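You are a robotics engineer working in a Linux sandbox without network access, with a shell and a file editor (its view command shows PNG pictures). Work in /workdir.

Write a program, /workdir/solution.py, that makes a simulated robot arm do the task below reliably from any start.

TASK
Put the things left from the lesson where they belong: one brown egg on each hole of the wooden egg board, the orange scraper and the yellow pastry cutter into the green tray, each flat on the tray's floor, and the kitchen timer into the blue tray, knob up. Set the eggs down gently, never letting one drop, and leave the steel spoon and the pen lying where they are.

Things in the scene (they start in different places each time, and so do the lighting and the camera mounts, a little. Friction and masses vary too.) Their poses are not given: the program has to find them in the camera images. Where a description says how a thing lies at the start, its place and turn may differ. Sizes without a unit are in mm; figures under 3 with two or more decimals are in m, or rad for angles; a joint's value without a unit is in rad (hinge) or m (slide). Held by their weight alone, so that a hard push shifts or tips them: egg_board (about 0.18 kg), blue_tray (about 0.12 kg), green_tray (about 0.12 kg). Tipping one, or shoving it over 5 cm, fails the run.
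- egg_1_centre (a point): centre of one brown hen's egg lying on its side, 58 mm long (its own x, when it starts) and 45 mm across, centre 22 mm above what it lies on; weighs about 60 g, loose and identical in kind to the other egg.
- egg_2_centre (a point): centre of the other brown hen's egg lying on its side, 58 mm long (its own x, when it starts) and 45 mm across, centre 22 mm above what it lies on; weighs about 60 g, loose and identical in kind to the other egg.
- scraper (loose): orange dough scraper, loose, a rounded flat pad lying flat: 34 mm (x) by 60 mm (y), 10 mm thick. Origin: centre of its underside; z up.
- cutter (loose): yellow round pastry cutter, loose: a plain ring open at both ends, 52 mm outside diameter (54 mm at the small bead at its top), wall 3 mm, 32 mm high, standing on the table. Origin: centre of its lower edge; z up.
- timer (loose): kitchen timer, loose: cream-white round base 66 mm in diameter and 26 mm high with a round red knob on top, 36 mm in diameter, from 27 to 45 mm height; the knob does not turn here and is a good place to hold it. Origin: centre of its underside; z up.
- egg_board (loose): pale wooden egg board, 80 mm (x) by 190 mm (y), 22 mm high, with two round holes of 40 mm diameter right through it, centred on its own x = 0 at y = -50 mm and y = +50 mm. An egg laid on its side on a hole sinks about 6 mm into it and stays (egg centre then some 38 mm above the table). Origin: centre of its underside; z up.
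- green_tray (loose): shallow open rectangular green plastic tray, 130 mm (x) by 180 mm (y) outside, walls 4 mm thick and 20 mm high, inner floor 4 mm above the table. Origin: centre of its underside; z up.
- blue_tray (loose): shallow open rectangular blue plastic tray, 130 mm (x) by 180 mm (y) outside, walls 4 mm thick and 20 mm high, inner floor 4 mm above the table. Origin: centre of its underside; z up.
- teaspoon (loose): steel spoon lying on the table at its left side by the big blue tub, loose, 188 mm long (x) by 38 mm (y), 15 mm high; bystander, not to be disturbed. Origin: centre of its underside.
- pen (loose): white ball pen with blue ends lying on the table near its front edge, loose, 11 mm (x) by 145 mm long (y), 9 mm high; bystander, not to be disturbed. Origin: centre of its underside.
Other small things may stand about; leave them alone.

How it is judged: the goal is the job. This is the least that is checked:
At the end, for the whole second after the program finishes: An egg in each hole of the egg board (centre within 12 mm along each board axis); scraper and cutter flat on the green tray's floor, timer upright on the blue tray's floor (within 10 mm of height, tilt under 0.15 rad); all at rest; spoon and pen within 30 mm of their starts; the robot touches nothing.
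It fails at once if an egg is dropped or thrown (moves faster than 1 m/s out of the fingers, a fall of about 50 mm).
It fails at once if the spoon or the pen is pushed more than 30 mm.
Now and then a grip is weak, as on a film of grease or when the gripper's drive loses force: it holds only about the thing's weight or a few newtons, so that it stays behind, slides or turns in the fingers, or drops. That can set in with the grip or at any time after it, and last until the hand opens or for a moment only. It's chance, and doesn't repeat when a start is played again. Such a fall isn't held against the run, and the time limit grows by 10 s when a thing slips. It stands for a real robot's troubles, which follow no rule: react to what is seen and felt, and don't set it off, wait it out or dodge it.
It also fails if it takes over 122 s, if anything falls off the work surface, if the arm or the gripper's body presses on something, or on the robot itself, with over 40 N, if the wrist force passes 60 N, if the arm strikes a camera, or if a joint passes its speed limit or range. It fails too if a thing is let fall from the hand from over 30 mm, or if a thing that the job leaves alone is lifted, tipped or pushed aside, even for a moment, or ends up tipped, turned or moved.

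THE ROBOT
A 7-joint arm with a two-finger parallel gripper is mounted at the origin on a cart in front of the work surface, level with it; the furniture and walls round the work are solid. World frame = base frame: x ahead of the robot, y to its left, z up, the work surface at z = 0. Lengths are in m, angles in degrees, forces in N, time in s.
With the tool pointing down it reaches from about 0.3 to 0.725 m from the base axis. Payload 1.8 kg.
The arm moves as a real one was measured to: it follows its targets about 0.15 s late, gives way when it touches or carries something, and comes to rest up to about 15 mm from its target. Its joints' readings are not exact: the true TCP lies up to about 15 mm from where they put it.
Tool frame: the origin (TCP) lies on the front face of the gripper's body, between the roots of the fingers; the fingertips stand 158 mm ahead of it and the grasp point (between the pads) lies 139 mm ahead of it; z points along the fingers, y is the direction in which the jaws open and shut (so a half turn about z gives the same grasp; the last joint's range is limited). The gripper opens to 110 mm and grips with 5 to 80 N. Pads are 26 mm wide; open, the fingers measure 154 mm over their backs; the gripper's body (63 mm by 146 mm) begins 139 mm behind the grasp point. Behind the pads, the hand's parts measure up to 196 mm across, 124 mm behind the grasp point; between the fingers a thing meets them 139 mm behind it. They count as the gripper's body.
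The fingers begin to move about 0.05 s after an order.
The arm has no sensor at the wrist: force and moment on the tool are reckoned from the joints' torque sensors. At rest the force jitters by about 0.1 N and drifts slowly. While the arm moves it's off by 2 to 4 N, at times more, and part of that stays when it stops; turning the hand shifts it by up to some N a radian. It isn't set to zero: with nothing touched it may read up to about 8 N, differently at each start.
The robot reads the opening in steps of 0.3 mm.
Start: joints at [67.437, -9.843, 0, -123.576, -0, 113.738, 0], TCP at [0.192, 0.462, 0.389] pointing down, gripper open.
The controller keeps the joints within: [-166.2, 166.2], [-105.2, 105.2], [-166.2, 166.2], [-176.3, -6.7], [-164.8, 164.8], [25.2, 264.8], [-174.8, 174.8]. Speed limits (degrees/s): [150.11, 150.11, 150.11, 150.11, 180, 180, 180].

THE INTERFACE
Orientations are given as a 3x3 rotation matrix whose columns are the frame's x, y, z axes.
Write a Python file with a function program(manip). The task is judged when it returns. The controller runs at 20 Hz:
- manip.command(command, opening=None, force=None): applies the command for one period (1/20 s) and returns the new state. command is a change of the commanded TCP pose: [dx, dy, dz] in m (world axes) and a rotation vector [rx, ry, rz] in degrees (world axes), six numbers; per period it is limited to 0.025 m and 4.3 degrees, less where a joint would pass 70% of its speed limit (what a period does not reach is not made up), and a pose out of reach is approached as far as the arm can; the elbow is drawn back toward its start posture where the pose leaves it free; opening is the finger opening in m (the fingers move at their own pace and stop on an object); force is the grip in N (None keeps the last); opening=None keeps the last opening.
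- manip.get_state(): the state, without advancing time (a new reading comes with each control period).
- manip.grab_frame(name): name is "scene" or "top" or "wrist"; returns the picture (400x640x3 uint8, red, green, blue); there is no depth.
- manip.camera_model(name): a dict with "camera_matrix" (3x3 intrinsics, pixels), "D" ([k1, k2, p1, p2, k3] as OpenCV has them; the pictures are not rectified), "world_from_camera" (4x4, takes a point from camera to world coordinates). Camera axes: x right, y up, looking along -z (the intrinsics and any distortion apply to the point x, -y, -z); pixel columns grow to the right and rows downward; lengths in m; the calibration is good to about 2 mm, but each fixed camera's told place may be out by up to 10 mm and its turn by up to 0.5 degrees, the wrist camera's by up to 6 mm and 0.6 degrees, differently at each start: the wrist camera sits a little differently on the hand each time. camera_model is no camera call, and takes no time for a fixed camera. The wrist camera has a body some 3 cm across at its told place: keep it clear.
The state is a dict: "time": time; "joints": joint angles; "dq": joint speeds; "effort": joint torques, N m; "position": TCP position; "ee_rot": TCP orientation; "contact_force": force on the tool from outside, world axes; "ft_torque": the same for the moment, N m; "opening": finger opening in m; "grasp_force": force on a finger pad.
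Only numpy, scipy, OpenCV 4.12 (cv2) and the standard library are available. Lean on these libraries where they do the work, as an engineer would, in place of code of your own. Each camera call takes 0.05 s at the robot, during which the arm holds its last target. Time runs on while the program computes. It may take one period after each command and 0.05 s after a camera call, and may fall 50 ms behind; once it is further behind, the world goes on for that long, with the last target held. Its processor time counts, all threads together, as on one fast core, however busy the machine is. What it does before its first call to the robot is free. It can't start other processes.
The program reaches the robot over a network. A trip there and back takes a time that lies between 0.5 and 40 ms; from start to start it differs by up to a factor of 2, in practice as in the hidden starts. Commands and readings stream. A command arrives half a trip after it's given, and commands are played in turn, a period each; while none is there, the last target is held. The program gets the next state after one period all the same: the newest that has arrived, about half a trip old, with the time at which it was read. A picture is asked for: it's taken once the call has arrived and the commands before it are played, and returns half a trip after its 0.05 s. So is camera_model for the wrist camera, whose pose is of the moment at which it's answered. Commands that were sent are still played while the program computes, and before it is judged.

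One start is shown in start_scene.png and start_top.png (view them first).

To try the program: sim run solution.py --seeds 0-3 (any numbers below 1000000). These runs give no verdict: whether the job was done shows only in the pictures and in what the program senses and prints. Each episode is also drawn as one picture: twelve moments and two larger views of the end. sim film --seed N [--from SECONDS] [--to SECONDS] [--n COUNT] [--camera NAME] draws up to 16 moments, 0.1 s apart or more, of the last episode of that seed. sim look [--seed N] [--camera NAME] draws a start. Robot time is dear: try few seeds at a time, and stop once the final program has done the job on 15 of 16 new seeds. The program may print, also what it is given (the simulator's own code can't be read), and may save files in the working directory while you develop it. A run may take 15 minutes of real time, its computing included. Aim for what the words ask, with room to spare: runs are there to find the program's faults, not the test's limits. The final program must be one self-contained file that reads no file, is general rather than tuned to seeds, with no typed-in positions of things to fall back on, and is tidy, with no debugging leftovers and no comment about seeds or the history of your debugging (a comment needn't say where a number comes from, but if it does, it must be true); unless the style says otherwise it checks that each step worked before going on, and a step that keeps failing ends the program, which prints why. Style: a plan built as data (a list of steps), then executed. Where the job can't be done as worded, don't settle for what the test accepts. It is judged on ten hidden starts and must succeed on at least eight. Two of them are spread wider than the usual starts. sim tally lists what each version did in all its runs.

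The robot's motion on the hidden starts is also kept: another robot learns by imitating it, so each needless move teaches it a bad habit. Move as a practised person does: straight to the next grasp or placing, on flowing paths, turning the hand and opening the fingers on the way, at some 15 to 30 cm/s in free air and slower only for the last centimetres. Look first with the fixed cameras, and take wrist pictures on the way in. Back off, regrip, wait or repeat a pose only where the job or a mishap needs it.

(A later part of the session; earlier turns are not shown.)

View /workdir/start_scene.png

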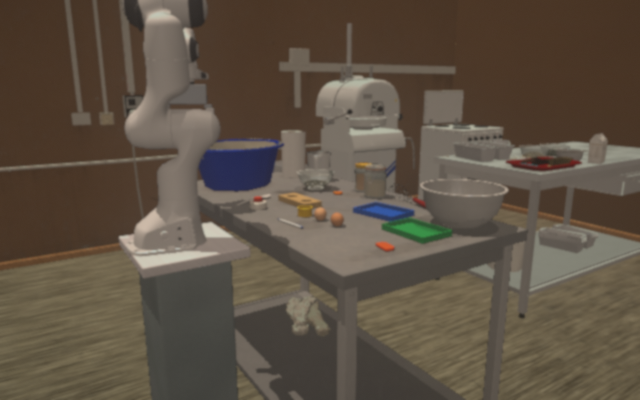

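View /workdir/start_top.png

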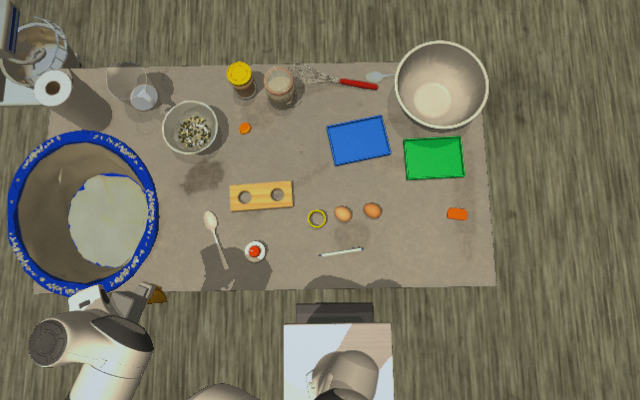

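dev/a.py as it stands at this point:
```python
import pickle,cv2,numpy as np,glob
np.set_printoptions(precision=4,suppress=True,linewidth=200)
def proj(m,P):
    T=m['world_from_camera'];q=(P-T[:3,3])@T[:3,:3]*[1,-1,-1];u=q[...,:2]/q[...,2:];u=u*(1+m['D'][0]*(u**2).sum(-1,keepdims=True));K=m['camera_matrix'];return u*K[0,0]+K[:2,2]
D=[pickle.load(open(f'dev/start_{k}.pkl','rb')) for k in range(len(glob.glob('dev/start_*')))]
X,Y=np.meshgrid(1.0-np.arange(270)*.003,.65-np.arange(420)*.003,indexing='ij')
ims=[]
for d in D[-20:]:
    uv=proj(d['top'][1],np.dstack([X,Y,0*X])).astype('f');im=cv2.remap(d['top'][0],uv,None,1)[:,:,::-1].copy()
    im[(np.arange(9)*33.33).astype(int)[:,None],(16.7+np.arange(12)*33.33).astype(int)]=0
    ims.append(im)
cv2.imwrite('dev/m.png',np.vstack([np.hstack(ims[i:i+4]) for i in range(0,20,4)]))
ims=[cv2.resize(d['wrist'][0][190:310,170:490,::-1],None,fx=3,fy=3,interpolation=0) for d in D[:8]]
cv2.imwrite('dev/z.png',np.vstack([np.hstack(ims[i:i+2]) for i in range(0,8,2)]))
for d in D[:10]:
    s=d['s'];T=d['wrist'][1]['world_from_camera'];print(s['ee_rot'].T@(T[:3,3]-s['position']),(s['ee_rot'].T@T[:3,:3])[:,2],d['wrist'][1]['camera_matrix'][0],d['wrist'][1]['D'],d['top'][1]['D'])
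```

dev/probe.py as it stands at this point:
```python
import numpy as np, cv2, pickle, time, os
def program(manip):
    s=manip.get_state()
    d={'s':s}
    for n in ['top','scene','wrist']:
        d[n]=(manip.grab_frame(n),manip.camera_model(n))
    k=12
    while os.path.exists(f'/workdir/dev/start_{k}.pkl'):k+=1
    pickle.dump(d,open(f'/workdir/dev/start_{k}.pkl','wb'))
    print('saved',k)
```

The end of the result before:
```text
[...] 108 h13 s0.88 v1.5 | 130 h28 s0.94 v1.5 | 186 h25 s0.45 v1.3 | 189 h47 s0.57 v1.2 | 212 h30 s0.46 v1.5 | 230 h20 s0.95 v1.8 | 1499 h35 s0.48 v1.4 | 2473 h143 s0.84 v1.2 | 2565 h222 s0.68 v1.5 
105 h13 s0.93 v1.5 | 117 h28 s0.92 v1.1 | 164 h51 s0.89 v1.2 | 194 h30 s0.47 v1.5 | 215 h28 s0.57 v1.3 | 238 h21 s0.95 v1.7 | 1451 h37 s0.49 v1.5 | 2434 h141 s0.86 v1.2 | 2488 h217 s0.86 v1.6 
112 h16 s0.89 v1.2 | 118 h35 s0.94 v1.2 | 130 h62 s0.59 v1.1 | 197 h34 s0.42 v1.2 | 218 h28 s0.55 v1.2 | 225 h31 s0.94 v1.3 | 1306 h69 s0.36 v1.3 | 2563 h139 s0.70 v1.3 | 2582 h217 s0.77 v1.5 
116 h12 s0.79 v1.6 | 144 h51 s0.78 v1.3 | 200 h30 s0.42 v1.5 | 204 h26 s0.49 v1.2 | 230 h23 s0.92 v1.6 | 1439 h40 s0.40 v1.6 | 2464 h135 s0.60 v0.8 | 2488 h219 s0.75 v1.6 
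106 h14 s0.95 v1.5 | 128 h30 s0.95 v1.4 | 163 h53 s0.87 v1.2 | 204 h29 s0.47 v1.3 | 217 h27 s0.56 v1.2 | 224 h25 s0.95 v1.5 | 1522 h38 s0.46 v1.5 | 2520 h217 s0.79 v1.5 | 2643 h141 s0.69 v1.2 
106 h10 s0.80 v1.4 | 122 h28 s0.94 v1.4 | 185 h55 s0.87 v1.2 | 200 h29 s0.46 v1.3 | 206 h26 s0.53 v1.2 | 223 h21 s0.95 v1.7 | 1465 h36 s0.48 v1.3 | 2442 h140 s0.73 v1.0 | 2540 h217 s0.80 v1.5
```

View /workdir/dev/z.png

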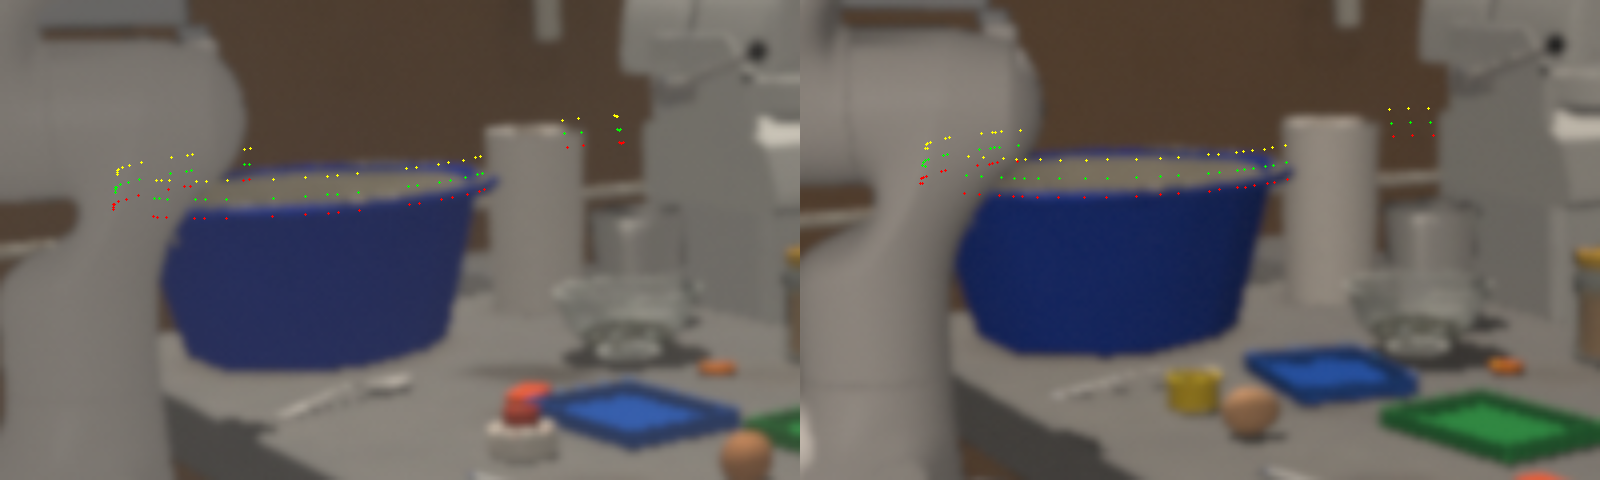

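```bash
cd /workdir; cat > solution.py <<'E'
"""Clear up after the baking lesson: eggs onto the egg board, tools and timer into their trays.

The top camera gives a map of the table, from which a plan (a list of Steps) is built and then
executed.  The map and the arm's readings disagree by a centimetre or two, so each target is
measured again with the wrist camera on the way in.

Lengths are in m and angles in rad.  A pose is (x, y, z of the underside, yaw).  The hand's
position is the point midway between the fingertips.
"""
import itertools
from dataclasses import dataclass, field

import cv2
import numpy as np
from scipy.optimize import least_squares
from scipy.spatial.transform import Rotation

cv2.setNumThreads(1)

FINGER_LENGTH = 0.158
PAD_HALF_WIDTH = 0.013
REACH = (0.27, 0.78)          # distances from the base at which things are looked for
PERIOD = 0.05
ARM_LAG = 0.15
CRUISE, APPROACH, CREEP = 0.27, 0.09, 0.03    # m/s
ACCELERATION = 0.7
TURN_RATE = np.radians(65)
WRIST_RANGE = np.radians(135)  # largest yaw of the hand relative to the arm's direction
TUB_HEIGHT, BOWL_HEIGHT, CLUTTER_HEIGHT = 0.215, 0.135, 0.025
TRAY_FLOOR = 0.004
EGG_SEAT = 0.016              # underside of an egg that lies on a hole
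MAX_TRIES = 4
UP = np.array([0.0, 0.0, 1.0])


class StepFailed(Exception):
    """A step did not work, but may be tried again."""


class GiveUp(Exception):
    """The job cannot be finished."""


# ---------------------------------------------------------------- geometry

def turn(yaw):
    c, s = np.cos(yaw), np.sin(yaw)
    return np.array([[c, -s, 0], [s, c, 0], [0, 0, 1]])


def pointing_down(yaw):
    return turn(yaw) * [1, -1, -1]


def wrap(angle, period=2 * np.pi):
    return (angle + period / 2) % period - period / 2


def posed(points, pose):
    return points @ turn(pose[3]).T + pose[:3]


def flat_distance(a, b):
    return np.linalg.norm(a[..., :2] - b[..., :2], axis=-1)


def limited(vector, limit):
    return vector * min(1.0, limit / (np.linalg.norm(vector) + 1e-12))


def hull_of(points):
    return points[cv2.convexHull(points.astype(np.float32), returnPoints=False)[:, 0]]


def outside(points, hull):
    """How far points lie outside a convex polygon (negative inside), and the outward normals."""
    edges = np.roll(hull, -1, axis=0) - hull
    normals = edges[:, ::-1] * [1, -1] / (np.linalg.norm(edges, axis=1, keepdims=True) + 1e-12)
    distances = points @ normals.T - (hull * normals).sum(axis=1)
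    return distances.max(axis=1), normals[distances.argmax(axis=1)]


def rings(*profile, count=40):
    """Points on level circles, each given as (radius, z)."""
    a = np.linspace(0, 2 * np.pi, count, endpoint=False)
    return np.vstack([np.c_[r * np.cos(a), r * np.sin(a), np.full(count, z)] for r, z in profile])


def box(size_x, size_y, height, corner=0.0):
    x, y = size_x / 2 - corner, size_y / 2 - corner
    points = np.array(list(itertools.product((-x, x), (-y, y), (0, height))))
    return (points[:, None] + rings((corner, 0), count=16)).reshape(-1, 3) if corner else points


def ovoid(length, width):
    a = np.linspace(0.05, np.pi - 0.05, 19)
    points = rings(*zip(width / 2 * np.sin(a), length / 2 * np.cos(a)), count=24)
    return points[:, ::-1] + UP * width / 2


# ---------------------------------------------------------------- the things

@dataclass(eq=False)
class Kind:
    name: str
    shape: np.ndarray         # points spanning the coloured part; the jaws close along its y
    hue: tuple                # degrees, with the table taken as neutral grey
    saturation: tuple
    round: bool = False
    width: float = 0.0        # between the jaws
    tip_height: float = 0.0   # of the fingertips above the underside when gripping
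    force: float = 0.0
    base_radius: float = 0.0  # of an uncoloured base under the coloured part

    @property
    def height(self):
        return self.shape[:, 2].max()


EGG = Kind("egg", ovoid(0.058, 0.045), (8, 50), (0.3, 0.67),
           width=0.045, tip_height=0.012, force=14)
SCRAPER = Kind("scraper", box(0.060, 0.034, 0.010, 0.008), (8, 40), (0.67, 1),
               width=0.034, tip_height=0.002, force=20)
CUTTER = Kind("cutter", rings((0.026, 0), (0.027, 0.030), (0.027, 0.032)), (42, 85), (0.4, 1),
              round=True, width=0.053, tip_height=0.012, force=15)
TIMER = Kind("timer", rings((0.018, 0.027), (0.018, 0.045)), (-15, 24), (0.55, 1),
             round=True, width=0.036, tip_height=0.031, force=25, base_radius=0.033)
BOARD = Kind("egg board", box(0.080, 0.190, 0.022), (15, 90), (0.25, 0.65))
GREEN_TRAY = Kind("green tray", box(0.130, 0.180, 0.020), (105, 170), (0.45, 1))
BLUE_TRAY = Kind("blue tray", box(0.130, 0.180, 0.020), (195, 245), (0.45, 1))

# Where each kind belongs: the holder, and the spots in the holder's frame to choose from.
HOLES = [(0, y, EGG_SEAT) for y in (-0.05, 0.05)]
TRAY_HALVES = [(0, y, TRAY_FLOOR) for y in (-0.04, 0.04)]
HOMES = {EGG: (BOARD, HOLES),
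         SCRAPER: (GREEN_TRAY, TRAY_HALVES),
         CUTTER: (GREEN_TRAY, TRAY_HALVES),
         TIMER: (BLUE_TRAY, [(0, 0, TRAY_FLOOR)])}


@dataclass(eq=False)
class Thing:
    kind: Kind
    pose: np.ndarray          # in the map
    threshold: float          # saturation that separates it from the background
    spot: tuple = None        # the spot of its holder that it has been put on


# ---------------------------------------------------------------- seeing

class Camera:
    def __init__(self, model, pose=None):
        pose = model["world_from_camera"] if pose is None else pose
        self.matrix, self.distortion = np.array(model["camera_matrix"]), np.array(model["D"])
        self.axes, self.origin = pose[:3, :3] * [1, -1, -1], pose[:3, 3]

    def project(self, points):
        local = (np.atleast_2d(points) - self.origin) @ self.axes
        flat = np.clip(local[:, :2] / np.maximum(local[:, 2:], 0.01), -2, 2)
        r2 = (flat ** 2).sum(axis=1, keepdims=True)
        k1, k2, _, _, k3 = self.distortion
        return flat * (1 + r2 * (k1 + r2 * (k2 + r2 * k3))) @ self.matrix[:2, :2].T + self.matrix[:2, 2]

    def on_plane(self, pixels, z):
        pixels = np.array(pixels, float).reshape(-1, 1, 2)
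        flat = cv2.undistortPoints(pixels, self.matrix, self.distortion)[:, 0]
        rays = np.c_[flat, np.ones(len(flat))] @ self.axes.T
        return self.origin + rays * (z - self.origin[2]) / rays[:, 2:]

    def silhouette(self, points):
        return hull_of(self.project(points))


@dataclass
class Sighting:
    pose: np.ndarray
    agreement: float          # share of the edge points that lie on the fitted outline
    coverage: float           # share of the fitted outline along which the edge was seen
    saturation: float

    @property
    def quality(self):
        return self.agreement * self.coverage


class View:
    """A picture with the camera that took it.  `hidden` marks pixels that are not to be used."""

    def __init__(self, picture, camera, table_colour):
        self.camera = camera
        self.rgb = cv2.transform(picture.astype(np.float32), np.diag(1 / table_colour))
        self.hue, self.saturation, self.value = cv2.split(cv2.cvtColor(self.rgb, cv2.COLOR_RGB2HSV))
        self.hue[self.hue > 320] -= 360
        self.hidden = np.ones(picture.shape[:2], np.uint8)
        self.hidden[2:-2, 2:-2] = 0

    def region(self, points, margin=0):
        """Mask of a convex body's silhouette, grown by `margin` pixels."""
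        mask = np.zeros_like(self.hidden)
        polygon = self.camera.silhouette(points).round().astype(np.int32)
        cv2.fillConvexPoly(mask, polygon, 1)
        return cv2.polylines(mask, [polygon], True, 1, 2 * margin + 1)

    def sharpen(self, pixels, normals):
        """Move edge pixels to where the colour is halfway between inside and outside."""
        steps = np.arange(-2, 3.01, 0.5)
        grid = (pixels[:, None] + normals[:, None] * steps[:, None]).astype(np.float32)
        colours = cv2.remap(self.rgb, grid, None, cv2.INTER_LINEAR)
        colours = colours - colours[:, -1:]
        share = (colours * colours[:, :1]).sum(axis=2) / ((colours[:, :1] ** 2).sum(axis=2) + 1e-6)
        shift = steps[0] + 0.5 * (share.clip(0, 1).sum(axis=1) - 0.5)
        return pixels + normals * shift[:, None]

    def outlines(self, hue, threshold, hidden, within=True):
        """For each patch of a colour: its contour, its free convex edge and its saturation."""
        mask = ((self.hue >= hue[0]) & (self.hue <= hue[1]) & (self.saturation > threshold)
                & (self.value > 0.12) & (hidden == 0) & within).astype(np.uint8)
        closed = cv2.morphologyEx(mask, cv2.MORPH_CLOSE, np.ones((3, 3)))
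        cut = cv2.dilate(hidden, np.ones((5, 5)))
        for contour in cv2.findContours(closed, cv2.RETR_EXTERNAL, cv2.CHAIN_APPROX_NONE)[0]:
            if len(contour) < 20:
                continue
            pixels = contour[:, 0]
            depth, normals = outside(pixels, hull_of(pixels))
            free = np.flatnonzero((depth > -1.5) & (cut[pixels[:, 1], pixels[:, 0]] == 0))
            if len(free) >= 15:
                free = free[::1 + len(free) // 150]
                x, y, w, h = cv2.boundingRect(contour)
                patch = np.s_[y:y + h, x:x + w]
                yield (pixels, self.sharpen(pixels[free], normals[free]),
                       np.median(self.saturation[patch][mask[patch] > 0]))

    def fit(self, kind, edge, saturation, guess, spread):
        """Fit a kind's silhouette to edge points; `spread` is how uncertain the guess is."""
        def misfit(change):
            return outside(edge, self.camera.silhouette(posed(kind.shape, guess + change * spread)))[0]

        change = np.zeros(4)
        for loss, scale in (("soft_l1", 2.0), ("cauchy", 0.7)):
            change = least_squares(lambda c: np.r_[misfit(c), c], change, loss=loss, f_scale=scale,
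                                   max_nfev=10, ftol=1e-3).x
        pose = guess + change * spread
        good = np.abs(misfit(change)) < 1.2
        around = edge[good] - self.camera.project(posed(kind.shape.mean(axis=0), pose))
        sectors = np.histogram(np.arctan2(around[:, 1], around[:, 0]), 18, (-np.pi, np.pi))[0]
        return Sighting(pose, good.mean(), np.mean(sectors > 0), saturation)

    def search(self, kind, threshold, hidden=0, support=lambda point: 0.0, z_spread=1e-4):
        """Everything within reach that looks like `kind`, best first."""
        size = cv2.contourArea(hull_of(kind.shape[:, :2]).astype(np.float32))
        found = []
        for pixels, edge, saturation in self.outlines(kind.hue, threshold, self.hidden | hidden):
            patch = self.camera.on_plane(hull_of(pixels), kind.shape[:, 2].mean())[:, :2].astype(np.float32)
            centre, (a, b), angle = cv2.minAreaRect(patch)
            if not (kind.saturation[0] <= saturation <= kind.saturation[1]
                    and REACH[0] < np.hypot(*centre) < REACH[1]
                    and 0.4 < cv2.contourArea(patch) / size < 2):
                continue
            long_in_x = np.ptp(kind.shape[:, 0]) > np.ptp(kind.shape[:, 1])
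            yaw = wrap(np.radians(angle + (0 if (a > b) == long_in_x else 90)), np.pi)
            guess = np.r_[centre, support(np.array(centre)), yaw]
            found.append(self.fit(kind, edge, saturation, guess, np.array([0.02, 0.02, z_spread, 2])))
        return sorted((s for s in found if s.agreement > 0.7 and s.coverage > 0.5), key=lambda s: -s.quality)

    def locate(self, thing, guess, spread, margin, hidden=0):
        """Measure a thing expected within `margin` pixels of `guess`; None if it is not seen well."""
        kind = thing.kind
        body = posed(kind.shape, guess)
        hidden = self.hidden | hidden | (1 - self.region(body, margin))
        expected = self.camera.silhouette(body)
        patches = [(cv2.intersectConvexConvex(hull_of(pixels).astype(np.float32),
                                              expected.astype(np.float32))[0], edge, saturation)
                   for pixels, edge, saturation in self.outlines(kind.hue, thing.threshold, hidden)]
        largest = max((overlap for overlap, _, _ in patches), default=0)
        if largest < 0.05 * cv2.contourArea(expected.astype(np.float32)):
            return None
        edge = np.vstack([edge for overlap, edge, _ in patches if overlap > 0.25 * largest])
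        seen = self.fit(kind, edge, 0, guess, np.array(spread))
        return seen if seen.agreement > 0.6 and seen.coverage > 0.3 else None


def finger_points(opening, side):
    """The wedge-shaped front of a finger in the tool frame; side is -1 or 1."""
    profile = ((0, 0.001), (0.03, 0.014), (0.055, 0.022), (0.085, 0.030), (0.11, 0.045), (0.14, 0.045))
    return np.array([(x, side * (opening / 2 + y), FINGER_LENGTH - back) for back, thickness in profile
                     for x in (-PAD_HALF_WIDTH, PAD_HALF_WIDTH) for y in (0, thickness)])


class WristCamera:
    def __init__(self, manip, arm, table_colour):
        self.manip, self.arm, self.table_colour = manip, arm, table_colour
        self.model = manip.camera_model("wrist")
        self.mount = np.linalg.inv(tool_frame(manip.get_state())) @ self.model["world_from_camera"]
        self.calibrate()

    def calibrate(self):
        """Shift the told mount until the fingertips' corners project to where they are seen."""
        view = View(self.manip.grab_frame("wrist"), Camera(self.model, self.mount), self.table_colour)
        opening = self.manip.get_state()["opening"]
        corners, pixels = [], []
        for side in (-1, 1):
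            tip = np.array([(x, side * opening / 2, FINGER_LENGTH) for x in (PAD_HALF_WIDTH, -PAD_HALF_WIDTH)])
            corners.extend(tip)
            pixels.extend(self.tip_corners(view, tip, side))
        result = least_squares(lambda shift: (view.camera.project(corners - shift) - pixels).ravel(),
                               np.zeros(3), x_scale=1e-3)
        if np.abs(result.fun).max() > 4 or np.linalg.norm(result.x) > 0.015:
            raise GiveUp("the fingertips are not where the wrist camera should see them")
        self.mount[:3, 3] += result.x
        return result

    @staticmethod
    def tip_corners(view, tip, side):
        """The two ends of a fingertip's edge, where it meets the finger's flanks."""
        patches = list(view.outlines((22, 55), 0.38, 1 - view.region(tip, 40)))
        if not patches:
            raise GiveUp("the wrist camera does not see the fingertips")
        edge = max(patches, key=lambda patch: cv2.contourArea(patch[0]))[1]
        upper, lower = (edge[np.argmax(edge @ (-side, slope)), 1] for slope in (-1, 0.25))
        lines = []
        for first, last in ((-np.inf, upper + 25), (upper + 3, lower - 3), (lower + 3, np.inf)):
            part = edge[(edge[:, 1] > first) & (edge[:, 1] < last)]
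            if not lines:
                part = part[side * part[:, 0] > np.min(side * part[:, 0]) + 5]
            if len(part) < 4:
                raise GiveUp("the wrist camera does not see the fingertips clearly")
            dx, dy, x, y = cv2.fitLine(part.astype(np.float32), cv2.DIST_HUBER, 0.5, 0.01, 0.01)[:, 0]
            lines.append(np.cross((x, y, 1.0), (dx, dy, 0.0)))
        meets = np.cross(lines[:2], lines[1:])
        return meets[:, :2] / meets[:, 2:]

    def look(self):
        """Take a picture, at rest or on the move.  Returns the view and the tool frame at that time."""
        before = self.manip.get_state()
        picture = self.manip.grab_frame("wrist")
        after = self.manip.get_state()
        share = np.clip(1 - PERIOD / max(after["time"] - before["time"], PERIOD), 0, 1)
        tool = (1 - share) * tool_frame(before) + share * tool_frame(after)
        view = View(picture, Camera(self.model, tool @ self.mount), self.table_colour)
        for side in (-1, 1):
            finger = np.vstack([finger_points(state["opening"], side) for state in (before, after)])
            view.hidden |= view.region(finger @ tool[:3, :3].T + tool[:3, 3], 3)
        return view, hand_pose(tool)


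# ---------------------------------------------------------------- the map

class Table:
    """What stands where, as seen by the top camera."""

    def __init__(self, manip):
        self.manip = manip
        self.camera = Camera(manip.camera_model("top"))
        picture = manip.grab_frame("top")
        ahead = np.array([(x, y, 0) for x in np.linspace(0.3, 0.7, 40) for y in np.linspace(-0.4, 0.4, 60)])
        columns, rows = self.camera.project(ahead).astype(int).T
        self.colour = np.median(picture[rows, columns], axis=0)
        view = View(picture, self.camera, self.colour)
        self.holders = {kind: self.find(view, kind, 1)[0] for kind in (BOARD, GREEN_TRAY, BLUE_TRAY)}
        self.items = [thing for kind, count in ((EGG, 2), (SCRAPER, 1), (CUTTER, 1), (TIMER, 1))
                      for thing in self.find(view, kind, count)]
        self.clutter = self.find_clutter(view)
        self.offsets = []     # (place in the map, the arm's reading there minus the map's)

    def look(self):
        return View(self.manip.grab_frame("top"), self.camera, self.colour)

    @staticmethod
    def find(view, kind, count):
        sightings = [s for share in (0.8, 1.0, 1.3) for s in view.search(kind, share * min(kind.saturation[0], 0.4))]
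        things = []
        for seen in sorted(sightings, key=lambda s: -s.quality):
            if all(flat_distance(seen.pose, thing.pose) > 0.03 for thing in things):
                things.append(Thing(kind, seen.pose, min(0.68 * seen.saturation, 0.45)))
        if len(things) < count:
            raise GiveUp(f"the top camera shows {len(things)} of {count} {kind.name}(s)")
        return things[:count]

    def find_clutter(self, view):
        """Points (x, y, height) on everything that is to be left alone."""
        ground = cv2.morphologyEx(cv2.blur(view.value, (3, 3)), cv2.MORPH_OPEN, np.ones((15, 15)))
        mask = ((view.value > 1.25 * ground) & ((view.value > 1.08) | (ground < 0.6) & (view.saturation < 0.12))
                | (view.saturation > 0.45)).astype(np.uint8)
        for thing in self.things():
            mask[view.region(self.body(thing), 3) > 0] = 0
        count, labels, stats, _ = cv2.connectedComponentsWithStats(cv2.dilate(mask, np.ones((3, 3))))
        everything = cv2.findNonZero(mask)[:, 0]
        owner = labels[everything[:, 1], everything[:, 0]]
        points = []
        for label in range(1, count):
            pixels = everything[owner == label]
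            if len(pixels) < 12:
                continue
            flat = self.camera.on_plane(pixels, 0)
            breadth = min(cv2.minAreaRect(flat[:, :2].astype(np.float32))[1])
            at = pixels[:, 1], pixels[:, 0]
            blue = (np.abs(view.hue[at] - 225) < 25) & (view.saturation[at] > 0.45)
            if breadth > 0.2 and blue.mean() > 0.2:
                points.append(self.camera.on_plane(pixels[blue], TUB_HEIGHT))
            elif breadth > 0.07 and np.hypot(*flat.mean(axis=0)[:2]) > REACH[1]:
                points.append(self.camera.on_plane(pixels, BOWL_HEIGHT))
            else:
                points.append(flat + UP * CLUTTER_HEIGHT)
        points = np.vstack(points)
        points = points[np.hypot(points[:, 0], points[:, 1]) < REACH[1] + 0.1]
        return points[np.unique((points[:, :2] // 0.005) @ (1, 1000), return_index=True)[1]]

    def things(self):
        return [*self.holders.values(), *self.items]

    @staticmethod
    def body(thing, pose=None):
        kind = thing.kind
        shape = kind.shape
        if kind.base_radius:
            shape = np.vstack([shape, rings((kind.base_radius, 0), (kind.base_radius, shape[:, 2].min()))])
        return posed(shape, thing.pose if pose is None else pose)

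    def obstacles(self, but=None):
        """Points (x, y, height) on the outlines of all things except one."""
        points = [self.clutter]
        for thing in self.things():
            if thing is not but:
                body = self.body(thing)
                rim = hull_of(body[:, :2])
                rim = resampled(np.vstack([rim, rim[:1]]), 0.005)
                points.append(np.c_[rim, np.full(len(rim), body[:, 2].max())])
        return np.vstack(points)

    def support(self, point):
        """Height of what a loose thing at this place in the map lies on."""
        trays = (hull_of(self.body(self.holders[kind])[:, :2]) for kind in (GREEN_TRAY, BLUE_TRAY))
        return TRAY_FLOOR if any(outside(point[None, :2], tray)[0] < 0 for tray in trays) else 0.0

    def holder_of(self, item):
        return self.holders[HOMES[item.kind][0]]

    def free_spots(self, item):
        taken = [other.spot for other in self.items if self.holder_of(other) is self.holder_of(item)]
        return [spot for spot in HOMES[item.kind][1] if spot not in taken]

    def offset(self, point):
        """What to add to a pose in the map to get it in the arm's readings."""
        if not self.offsets:
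            return np.zeros(4)
        places, offsets = map(np.array, zip(*self.offsets))
        weights = 1.3 ** np.arange(len(places)) / (flat_distance(places, point) + 0.03) ** 3
        return np.r_[np.average(offsets, axis=0, weights=weights), 0]

    def expected(self, thing):
        return thing.pose + self.offset(thing.pose)


# ---------------------------------------------------------------- planning

@dataclass
class Step:
    action: str               # "pick", "place" or "withdraw"
    item: Thing = None
    yaw: float = 0.0          # of the hand
    opening: float = 0.0      # of the fingers before gripping or after letting go
    spot: tuple = None


def crowding(obstacles, tips, yaws, opening):
    """For each yaw, a cost that grows as the hand at `tips` comes close to the obstacles."""
    near = obstacles[(flat_distance(obstacles, tips) < 0.14) & (obstacles[:, 2] > tips[2] - 0.004)] - tips
    if not len(near):
        return np.zeros(len(yaws))
    height = near[:, 2]
    along_jaws = opening / 2 + np.interp(height, (0, 0.03, 0.06, 0.11, 0.13), (0.002, 0.014, 0.024, 0.03, 0.047))
    behind = np.interp(height, (0.09, 0.13), (PAD_HALF_WIDTH, 0.035))
    camera_side = behind + np.interp(height, (0.15, 0.18), (0, 0.06))
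    c, s = np.cos(yaws)[:, None], np.sin(yaws)[:, None]
    x, y = c * near[:, 0] + s * near[:, 1], c * near[:, 1] - s * near[:, 0]
    dx, dy = np.maximum(x - camera_side, -x - behind), np.abs(y) - along_jaws
    gap = np.hypot(dx.clip(0), dy.clip(0)) + np.maximum(dx, dy).clip(None, 0)
    wanted = np.interp(height, (0.05, 0.1), (0.012, 0.035))
    return 8 * ((1 - gap / wanted).clip(0) ** 2).max(axis=1)


@dataclass(eq=False)
class Station:
    """A place where the hand grips or lets go, with the yaws it may have there and their costs."""
    action: str
    item: Thing
    spot: tuple
    tips: np.ndarray
    yaws: np.ndarray
    openings: np.ndarray = None
    costs: np.ndarray = None


def make_station(table, item, spot=None):
    kind = item.kind
    base = item.pose[:3] if spot is None else posed(np.array(spot), table.holder_of(item).pose)
    tips = base + UP * kind.tip_height
    bearing = np.arctan2(tips[1], tips[0])
    if spot is None and not kind.round:
        yaws = bearing + wrap(item.pose[3] + np.array([0, np.pi]) - bearing)
    else:
        yaws = np.radians(np.arange(-180, 180, 7.5))
    yaws = yaws[np.abs(yaws - bearing) < WRIST_RANGE]
    openings = kind.width + np.array((0.026, 0.020, 0.014) if spot is None else (0.014,))
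    obstacles = table.obstacles(but=item)
    costs = np.array([crowding(obstacles, tips, yaws, opening) + 0.5 * i for i, opening in enumerate(openings)])
    return Station("pick" if spot is None else "place", item, spot, tips, yaws,
                   openings[costs.argmin(axis=0)], costs.min(axis=0) + 0.05 * (yaws - bearing) ** 2)


def make_plan(table, hand):
    """Choose the order, spots and yaws that finish the job with least motion and most room."""
    todo = [item for item in table.items if item.spot is None]
    picks = {item: make_station(table, item) for item in todo}
    places = {item: [make_station(table, item, spot) for spot in table.free_spots(item)] for item in todo}

    def advance(route, station):
        """Extend a route, keeping the cheapest way to arrive with each yaw."""
        last, costs, steps = route
        turning = np.abs(station.yaws - last.yaws[:, None]) / TURN_RATE
        travel = flat_distance(station.tips, last.tips) / CRUISE
        total = costs[:, None] + np.maximum(travel, 1.3 * turning) + 0.4 * turning + station.costs
        return station, total.min(axis=0), [steps[i] + ((station, j),) for j, i in enumerate(total.argmin(axis=0))]

    routes = [((Station("start", None, None, hand[:3], hand[3:]), np.zeros(1), [()]), ())]
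    for _ in todo:
        routes = [(advance(advance(route, picks[item]), place), done + (place,))
                  for route, done in routes for item in todo for place in places[item]
                  if not any(item is other.item or flat_distance(place.tips, other.tips) < 0.01 for other in done)]
        routes = sorted(routes, key=lambda entry: entry[0][1].min())[:120]
    _, costs, steps = routes[0][0]
    return [Step(s.action, s.item, s.yaws[j], s.openings[j], s.spot)
            for s, j in steps[costs.argmin()]] + [Step("withdraw")]


# ---------------------------------------------------------------- moving

def tool_frame(state):
    frame = np.eye(4)
    frame[:3, :3], frame[:3, 3] = state["ee_rot"], state["position"]
    return frame


def hand_pose(tool):
    tips = tool[:3, 3] + FINGER_LENGTH * tool[:3, 2]
    bearing = np.arctan2(tips[1], tips[0])
    return np.r_[tips, bearing + wrap(np.arctan2(tool[1, 0], tool[0, 0]) - bearing)]


def lengths_along(points):
    return np.r_[0, np.linalg.norm(np.diff(points, axis=0), axis=1).cumsum()]


def interpolated(at, knots, rows):
    return np.array([np.interp(at, knots, column) for column in np.transpose(rows)]).T


def resampled(points, spacing):
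    along = lengths_along(points)
    return interpolated(np.linspace(0, along[-1], 3 + int(along[-1] / spacing)), along, points)


class Arc:
    """A timed path: straight up by `rise`, over at `height`, and straight down the last `descent`."""

    def __init__(self, start, goal, height, rise=0.0, descent=0.0, creep=0.0):
        self.goal, self.rise, self.descent = goal.copy(), rise, descent
        leave, enter = start[:3] + UP * rise, goal[:3] + UP * descent
        first, second = (np.r_[p[:2], max(height, p[2])] for p in (leave, enter))
        bend = limited((second - first) / 2, 0.08)
        t = np.linspace(0, 1, 30)[:, None]
        bends = [(1 - t) ** 2 * a + 2 * t * (1 - t) * b + t ** 2 * c
                 for a, b, c in ((leave, first, first + bend), (second - bend, second, enter))]
        points = resampled(np.vstack([start[:3], *bends, goal[:3]]), 0.002)
        self.along = lengths_along(points) + 1e-7 * np.arange(len(points))
        self.length, ds = self.along[-1], np.diff(self.along)
        left = self.length - self.along

        share = ((self.along - rise) / max(self.length - rise - descent, 1e-7)).clip(0, 1)
        share = np.cumsum(np.minimum(share, 1 - share).clip(1e-9, 0.15))
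        yaws = start[3] + (goal[3] - start[3]) * share / share[-1]
        self.poses = np.c_[points, yaws]

        curvature = np.linalg.norm(np.gradient(np.gradient(points, self.along, axis=0), self.along, axis=0), axis=1)
        speed = np.minimum(np.sqrt(1.5 * ACCELERATION / (curvature + 1e-6)),
                           TURN_RATE / (np.abs(np.gradient(yaws, self.along)) + 1e-6)).clip(None, CRUISE)
        speed[left < descent] = speed[left < descent].clip(None, APPROACH)
        speed[left < creep] = CREEP
        speed[[0, -1]] = 0
        for i in range(len(ds)):
            speed[i + 1] = min(speed[i + 1], np.sqrt(speed[i] ** 2 + 2 * ACCELERATION * ds[i]))
        for i in reversed(range(len(ds))):
            speed[i] = min(speed[i], np.sqrt(speed[i + 1] ** 2 + ACCELERATION * ds[i]))
        self.times = np.r_[0, np.cumsum(2 * ds / (speed[1:] + speed[:-1]))]

    def pose(self, time):
        return interpolated(time, self.times, self.poses)

    def covered(self, time):
        return np.interp(time, self.times, self.along)


class Arm:
    """Leads the fingertips along a reference, trimming out the arm's sag and friction."""

    def __init__(self, manip):
        self.manip = manip
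        self.state = manip.get_state()
        self.commanded = tool_frame(self.state)
        self.reference = self.hand
        self.history = [(self.state["time"], self.reference)]
        self.trim, self.push, self.tilt_trim = np.zeros(3), np.zeros(3), np.zeros(3)
        self.error = np.zeros(3)

    @property
    def hand(self):
        return hand_pose(tool_frame(self.state))

    def send(self, reference=None, opening=None, force=None, trimming=True):
        """One control period.  Trimming must be off while the hand touches something."""
        if reference is not None:
            self.reference = reference.copy()
        due = interpolated(self.state["time"] - ARM_LAG, *zip(*self.history))
        self.error = (due - self.hand)[:3]
        if trimming:
            self.trim = limited(self.trim + 3.5 * PERIOD * limited(self.error, 0.006), 0.02)
            self.push += 0.5 * (0.5 * limited(self.error, 0.01) - self.push)
            self.tilt_trim = limited(self.tilt_trim + 1.5 * PERIOD * np.cross(self.state["ee_rot"][:, 2], -UP), 0.04)
        rotation = Rotation.from_rotvec(self.tilt_trim).as_matrix() @ pointing_down(self.reference[3])
        position = self.reference[:3] + self.trim + self.push + UP * FINGER_LENGTH
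        shift = limited(position - self.commanded[:3, 3], 0.024)
        twist = limited(Rotation.from_matrix(rotation @ self.commanded[:3, :3].T).as_rotvec(), np.radians(4.2))
        self.commanded[:3, 3] += shift
        self.commanded[:3, :3] = Rotation.from_rotvec(twist).as_matrix() @ self.commanded[:3, :3]
        self.state = self.manip.command(np.r_[shift, np.degrees(twist)], opening, force)
        self.history = self.history[-10:] + [(self.state["time"], self.reference)]

    def follow(self, arc, goal=None):
        """Run along an arc, yielding the length still to go after each period.

        The caller may change `goal` in place on the way: the path then bends over to it, and the
        final descent is held back while the hand is not yet above it.
        """
        goal = arc.goal if goal is None else goal
        time, owed, correction, held_back = 0.0, 0.0, np.zeros(4), 0
        while time < arc.times[-1]:
            pending = goal - arc.goal - correction
            correction += np.r_[limited(0.35 * pending[:3], 0.005), np.clip(0.35 * pending[3], -0.04, 0.04)]
            descending = arc.descent - 0.015 < arc.length - arc.covered(time) < arc.descent
            astray = np.linalg.norm((pending[:3] + self.error)[:2]) + 0.03 * abs(pending[3])
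            if descending and astray > 0.005 and held_back < 20:
                held_back += 1
                time += 0.15 * PERIOD
            else:
                time += PERIOD
            self.send(arc.pose(time) + correction)
            yield arc.length - arc.covered(time)

    def move(self, goal, height=0.0, rise=0.0):
        for _ in self.follow(Arc(self.reference, goal, height, rise)):
            pass
        self.pause(4)

    def pause(self, periods, **order):
        for _ in range(periods):
            self.send(trimming=False, **order)

    def brake(self):
        velocity = self.history[-1][1] - self.history[-2][1]
        for share in (0.7, 0.45, 0.2, 0, 0, 0):
            self.send(self.reference + share * velocity * [1, 1, velocity[2] > 0, 1])

    def ease_off(self, lift=0.0):
        """Stop pressing down: take the present height as the reference."""
        self.reference[2] = self.hand[2] + lift
        self.history = [(self.state["time"], self.reference)]
        self.push[2] = 0


class Touch:
    """Notices the upward force of a contact, against the force read just before."""

    def __init__(self, arm):
        self.arm, self.readings = arm, []

    def felt(self, threshold):
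        self.readings.append(self.arm.state["contact_force"][2])
        return len(self.readings) > 4 and self.readings[-1] - np.median(self.readings[-12:-2]) > threshold


# ---------------------------------------------------------------- doing

class Job:
    def __init__(self, manip):
        self.table = Table(manip)
        self.arm = Arm(manip)
        self.wrist = WristCamera(manip, self.arm, self.table.colour)
        self.rise = 0.0           # how far the fingers must go straight up to be free
        self.grip_width = 0.0
        self.in_hand = None       # the held item's pose relative to the hand

    def run(self):
        plan = make_plan(self.table, self.arm.reference)
        failures = dict.fromkeys(self.table.items, 0)
        while plan:
            step = plan.pop(0)
            try:
                getattr(self, step.action)(step)
            except StepFailed as failure:
                item = step.item
                print(f"{step.action} {item.kind.name}: {failure}")
                failures[item] += 1
                if failures[item] >= MAX_TRIES:
                    raise GiveUp(f"the {item.kind.name} failed {MAX_TRIES} times, last because {failure}")
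                raise GiveUp("no recovery yet")

    def clear_height(self, goal, but=None):
        """Height that passes over the low things between the hand and a goal."""
        offset = self.table.offset(goal)[:3]
        points = self.table.obstacles(but)
        points = points[points[:, 2] < BOWL_HEIGHT - 0.01] + offset
        way = resampled(np.array([self.arm.reference[:2], goal[:2]]), 0.03)
        near = flat_distance(points[:, None], way).min(axis=1) < 0.065
        return points[near, 2].max(initial=offset[2] + 0.02) + 0.028

    def others_hidden(self, view, thing, but=None):
        """Mask of the items that lie on a thing or could be taken for a part of it."""
        mask = np.zeros_like(view.hidden)
        for other in self.table.items:
            if other not in (thing, but) and other.spot and self.table.holder_of(other) is thing:
                mask |= view.region(self.table.body(other, self.table.expected(other)), 8)
        return mask

    def measure(self, view, thing, hidden=0):
        """A thing's pose in the arm's readings, or None.  Also learns how the map is offset there."""
        table = self.table
        spread, margin = ((0.01, 0.01, 0.003, 0.5), 35) if table.offsets else ((0.03, 0.03, 0.01, 0.5), 60)
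        seen = view.locate(thing, table.expected(thing), spread, margin, hidden)
        if seen is None:
            return None
        table.offsets.append((thing.pose[:2].copy(), (seen.pose - thing.pose)[:3]))
        return seen.pose

    def pick(self, step):
        arm, item, kind = self.arm, step.item, step.item.kind

        def grasp_for(pose):
            yaw = step.yaw if kind.round else step.yaw + wrap(pose[3] - step.yaw, np.pi)
            return np.r_[pose[:3] + UP * kind.tip_height, yaw]

        goal = grasp_for(self.table.expected(item))
        descent = kind.height - kind.tip_height + (0.015 if self.table.offsets else 0.03)
        arc = Arc(arm.reference, goal, max(self.clear_height(goal), goal[2] + descent + 0.025), self.rise, descent)
        looks, pose, touch = [descent + 0.07, descent + 0.012], None, Touch(arm)
        touched = False
        for left in arm.follow(arc, goal):
            if arc.length - left > self.rise + 0.02 or left < looks[0] if looks else False:
                arm.opening = step.opening
            if looks and left < looks[0]:
                looks.pop(0)
                seen = self.measure(self.wrist.look()[0], item)
                if seen is not None:
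                    pose = seen
                    goal[:] = grasp_for(pose)
                elif pose is None and not looks:
                    self.rise = 0.0
                    raise StepFailed("it is not where it was seen")
            touched = touch.felt(3.5 if left < 0.01 else 8) and left < descent
            if touched:
                break
        self.rise = kind.height - kind.tip_height + 0.005
        for _ in range(12):
            touched = touched or touch.felt(3)
            miss = goal - arm.hand
            if touched or (np.hypot(*miss[:2]) < 0.002 and abs(miss[2]) < 0.001):
                break
            arm.send(goal)
        if touched:
            arm.ease_off(0.001)
            if arm.hand[2] > goal[2] + 0.007:
                raise StepFailed("the fingers met something on the way down")
        self.grip(kind)
        hand = arm.hand
        self.in_hand = np.r_[(pose - hand)[:3] @ turn(hand[3]) * [1, 0, 1], 0]

    def grip(self, kind):
        arm = self.arm
        for opening in np.arange(arm.state["opening"] - 0.007, kind.width - 0.004, -0.007):
            arm.pause(1, opening=opening, force=kind.force)
        for _ in range(15):
            before = arm.state["opening"]
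            arm.pause(1, opening=0.0, force=kind.force)
            if before - arm.state["opening"] < 0.0005:
                break
        self.grip_width = arm.state["opening"]
        if abs(self.grip_width - kind.width) > 0.008:
            raise StepFailed(f"the fingers closed to {1000 * self.grip_width:.0f} mm")

    def place(self, step):
        arm, table, item, kind = self.arm, self.table, step.item, step.item.kind
        holder = table.holder_of(item)
        holder_pose = table.expected(holder)
        overshoot = 0.010

        def release_for(pose):
            base = posed(np.array(step.spot), pose) - turn(step.yaw) @ self.in_hand[:3]
            return np.r_[base - UP * overshoot, step.yaw]

        goal = release_for(holder_pose)
        descent = overshoot + 0.025
        height = max(self.clear_height(goal, but=item) + kind.tip_height, goal[2] + descent + 0.02)
        arc = Arc(arm.reference, goal, height, 0.02, descent, creep=overshoot + 0.008)
        looks, touch, touched = [descent + 0.07, descent + 0.012], Touch(arm), False
        for left in arm.follow(arc, goal):
            if arm.state["opening"] < self.grip_width - 0.01:
                raise StepFailed("it slipped out of the fingers")
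            if looks and left < looks[0]:
                looks.pop(0)
                view, hand = self.wrist.look()
                held = np.r_[posed(self.in_hand[:3], hand), hand[3]]
                seen = view.locate(item, held, (0.005, 0.001, 0.0003, 0.1), 20)
                if seen is not None:
                    held = seen.pose
                    self.in_hand[0] = ((held - hand)[:3] @ turn(hand[3]))[0]
                hidden = view.region(table.body(item, held), 8) | self.others_hidden(view, holder)
                seen = self.measure(view, holder, hidden)
                holder_pose = holder_pose if seen is None else seen
                goal[:] = release_for(holder_pose)
            touched = touch.felt(2.5 if left < overshoot + 0.006 else 6) and left < descent
            if touched:
                break
        for _ in range(12):
            if touched:
                break
            arm.send(arm.reference - np.r_[UP * CREEP * PERIOD / 2, 0])
            touched = touch.felt(2.5)
        arm.ease_off()
        self.release(step.opening)
        self.rise = kind.height - kind.tip_height + 0.005
        item.pose = np.r_[posed(np.array(step.spot), holder.pose), step.yaw]
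        item.spot = step.spot
        self.wrist.look()[0].locate(item, np.r_[posed(np.array(step.spot), holder_pose), step.yaw], (.01, .01, .003, .3), 25)

    def release(self, opening):
        arm = self.arm
        for between in np.linspace(arm.state["opening"], opening, 5)[1:]:
            arm.pause(1, opening=between)
        for _ in range(10):
            if arm.state["opening"] > opening - 0.004:
                return
            arm.pause(1)
        raise GiveUp("the fingers do not open")

    def withdraw(self, step):
        self.arm.move(self.arm.reference + np.r_[UP * (self.rise + 0.04), 0])


def program(manip):
    try:
        Job(manip).run()
        print("done: everything is in its place")
    except GiveUp as reason:
        print(f"stopped: {reason}")
E
python3 - <<'E'
s=open('/workdir/solution.py').read()
s=s.replace("        self.error = np.zeros(3)\n","        self.error = np.zeros(3)\n        self.opening = None   # the order to the fingers, sent with every command\n")
s=s.replace("        due = interp","        if opening is not None:\n            self.opening = opening\n        due = interp").replace("np.degrees(twist)], opening, force)","np.degrees(twist)], self.opening, force)")
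open('/workdir/solution.py','w').write(s)
E
cat > dev/off.py <<'E'
import sys,pickle,glob,time;sys.path.insert(0,'/workdir')
from solution import *
np.set_printoptions(precision=1,suppress=True,linewidth=200)
class M:
    def __init__(s,d):s.d=d
    def get_state(s):return s.d['s']
    def grab_frame(s,n):return s.d[n][0]
    def camera_model(s,n):return s.d[n][1]
ims=[];X=[]
for k in range(len(glob.glob('dev/start_*'))):
    m=M(pickle.load(open(f'dev/start_{k}.pkl','rb')));t=time.process_time()
    try:j=Job(m)
    except GiveUp as e:print(k,e);continue
    t1=time.process_time();p=make_plan(j.table,j.arm.reference);t2=time.process_time()
    sh=(j.wrist.mount[:3,3]-[.0721,-.0072,-.0626])*1e3;X.append(sh)
    cr=[crowding(j.table.obstacles(s.item),make_station(j.table,s.item,s.spot).tips,np.array([s.yaw]),s.opening)[0] for s in p[:-1]]
    print(k,'%.2f %.2f'%(t1-t,t2-t1),sh,' '.join('%s%.0f'%(s.item.kind.name[0],np.degrees(s.yaw))+('(%.1f)'%c if c>.3 else '') for s,c in zip(p,cr)))
    im=m.d['top'][0][:,:,::-1].copy();T=j.table
    for P,u in zip(T.clutter,T.camera.project(T.clutter*[1,1,0]+UP*np.where(T.clutter[:,2:]>.1,T.clutter[:,2:],0))):cv2.circle(im,tuple(u.round().astype(int)),0,(255,0,255) if P[2]<.1 else (0,0,255) if P[2]<.2 else (0,255,255))
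    for th in T.things():cv2.polylines(im,[T.camera.silhouette(T.body(th)).round().astype('i')],True,(0,0,0))
    ims.append(im[70:310,110:530])
print(np.mean(X,0),np.std(X,0))
ims=ims[-32:];ims+=[ims[0]*0]*(-len(ims)%4)
cv2.imwrite('dev/m.png',np.vstack([np.hstack(ims[i:i+4]) for i in range(0,len(ims),4)]))
E
OPENBLAS_NUM_THREADS=1 python3 dev/off.py
```

View /workdir/dev/m.png

```text
0 the fingertips are not where the wrist camera should see them
1 the top camera shows 1 of 2 egg(s)
2 the fingertips are not where the wrist camera should see them
3 the fingertips are not where the wrist camera should see them
4 the top camera shows 0 of 1 egg board(s)
5 the fingertips are not where the wrist camera should see them
6 the fingertips are not where the wrist camera should see them
7 the fingertips are not where the wrist camera should see them
8 the fingertips are not where the wrist camera should see them
9 the fingertips are not where the wrist camera should see them
10 the fingertips are not where the wrist camera should see them
11 the fingertips are not where the wrist camera should see them
12 the fingertips are not where the wrist camera should see them
13 the fingertips are not where the wrist camera should see them
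14 the fingertips are not where the wrist camera should see them
15 the top camera shows 0 of 1 egg board(s)
16 the fingertips are not where the wrist camera should see them
17 the top camera shows 1 of 2 egg(s)
18 the fingertips are not where the wrist camera should see them
19 the fingertips are not where the wrist camera should see them
20 the fingertips are not where the wrist camera should see them
21 the top camera shows 1 of 2 egg(s)
22 the fingertips are not where the wrist camera should see them
23 the fingertips are not where the wrist camera should see them
24 the fingertips are not where the wrist camera should see them
25 the fingertips are not where the wrist camera should see them
26 the fingertips are not where the wrist camera should see them
27 the fingertips are not where the wrist camera should see them
28 the fingertips are not where the wrist camera should see them
29 the top camera shows 0 of 1 egg board(s)
30 the fingertips are not where the wrist camera should see them
31 the top camera shows 1 of 2 egg(s)
nan nan
numpy/_core/fromnumeric.py:3860: RuntimeWarning: Mean of empty slice.
  return _methods._mean(a, axis=axis, dtype=dtype,
numpy/_core/_methods.py:144: RuntimeWarning: invalid value encountered in scalar divide
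  ret = ret.dtype.type(ret / rcount)
numpy/_core/_methods.py:222: RuntimeWarning: Degrees of freedom <= 0 for slice
  ret = _var(a, axis=axis, dtype=dtype, out=out, ddof=ddof,
numpy/_core/_methods.py:180: RuntimeWarning: invalid value encountered in divide
  arrmean = um.true_divide(arrmean, div, out=arrmean,
numpy/_core/_methods.py:214: RuntimeWarning: invalid value encountered in scalar divide
  ret = ret.dtype.type(ret / rcount)
Traceback (most recent call last):
  File "/workdir/dev/off.py", line 23, in <module>
    ims=ims[-32:];ims+=[ims[0]*0]*(-len(ims)%4)
                        ~~~^^^
IndexError: list index out of range
```

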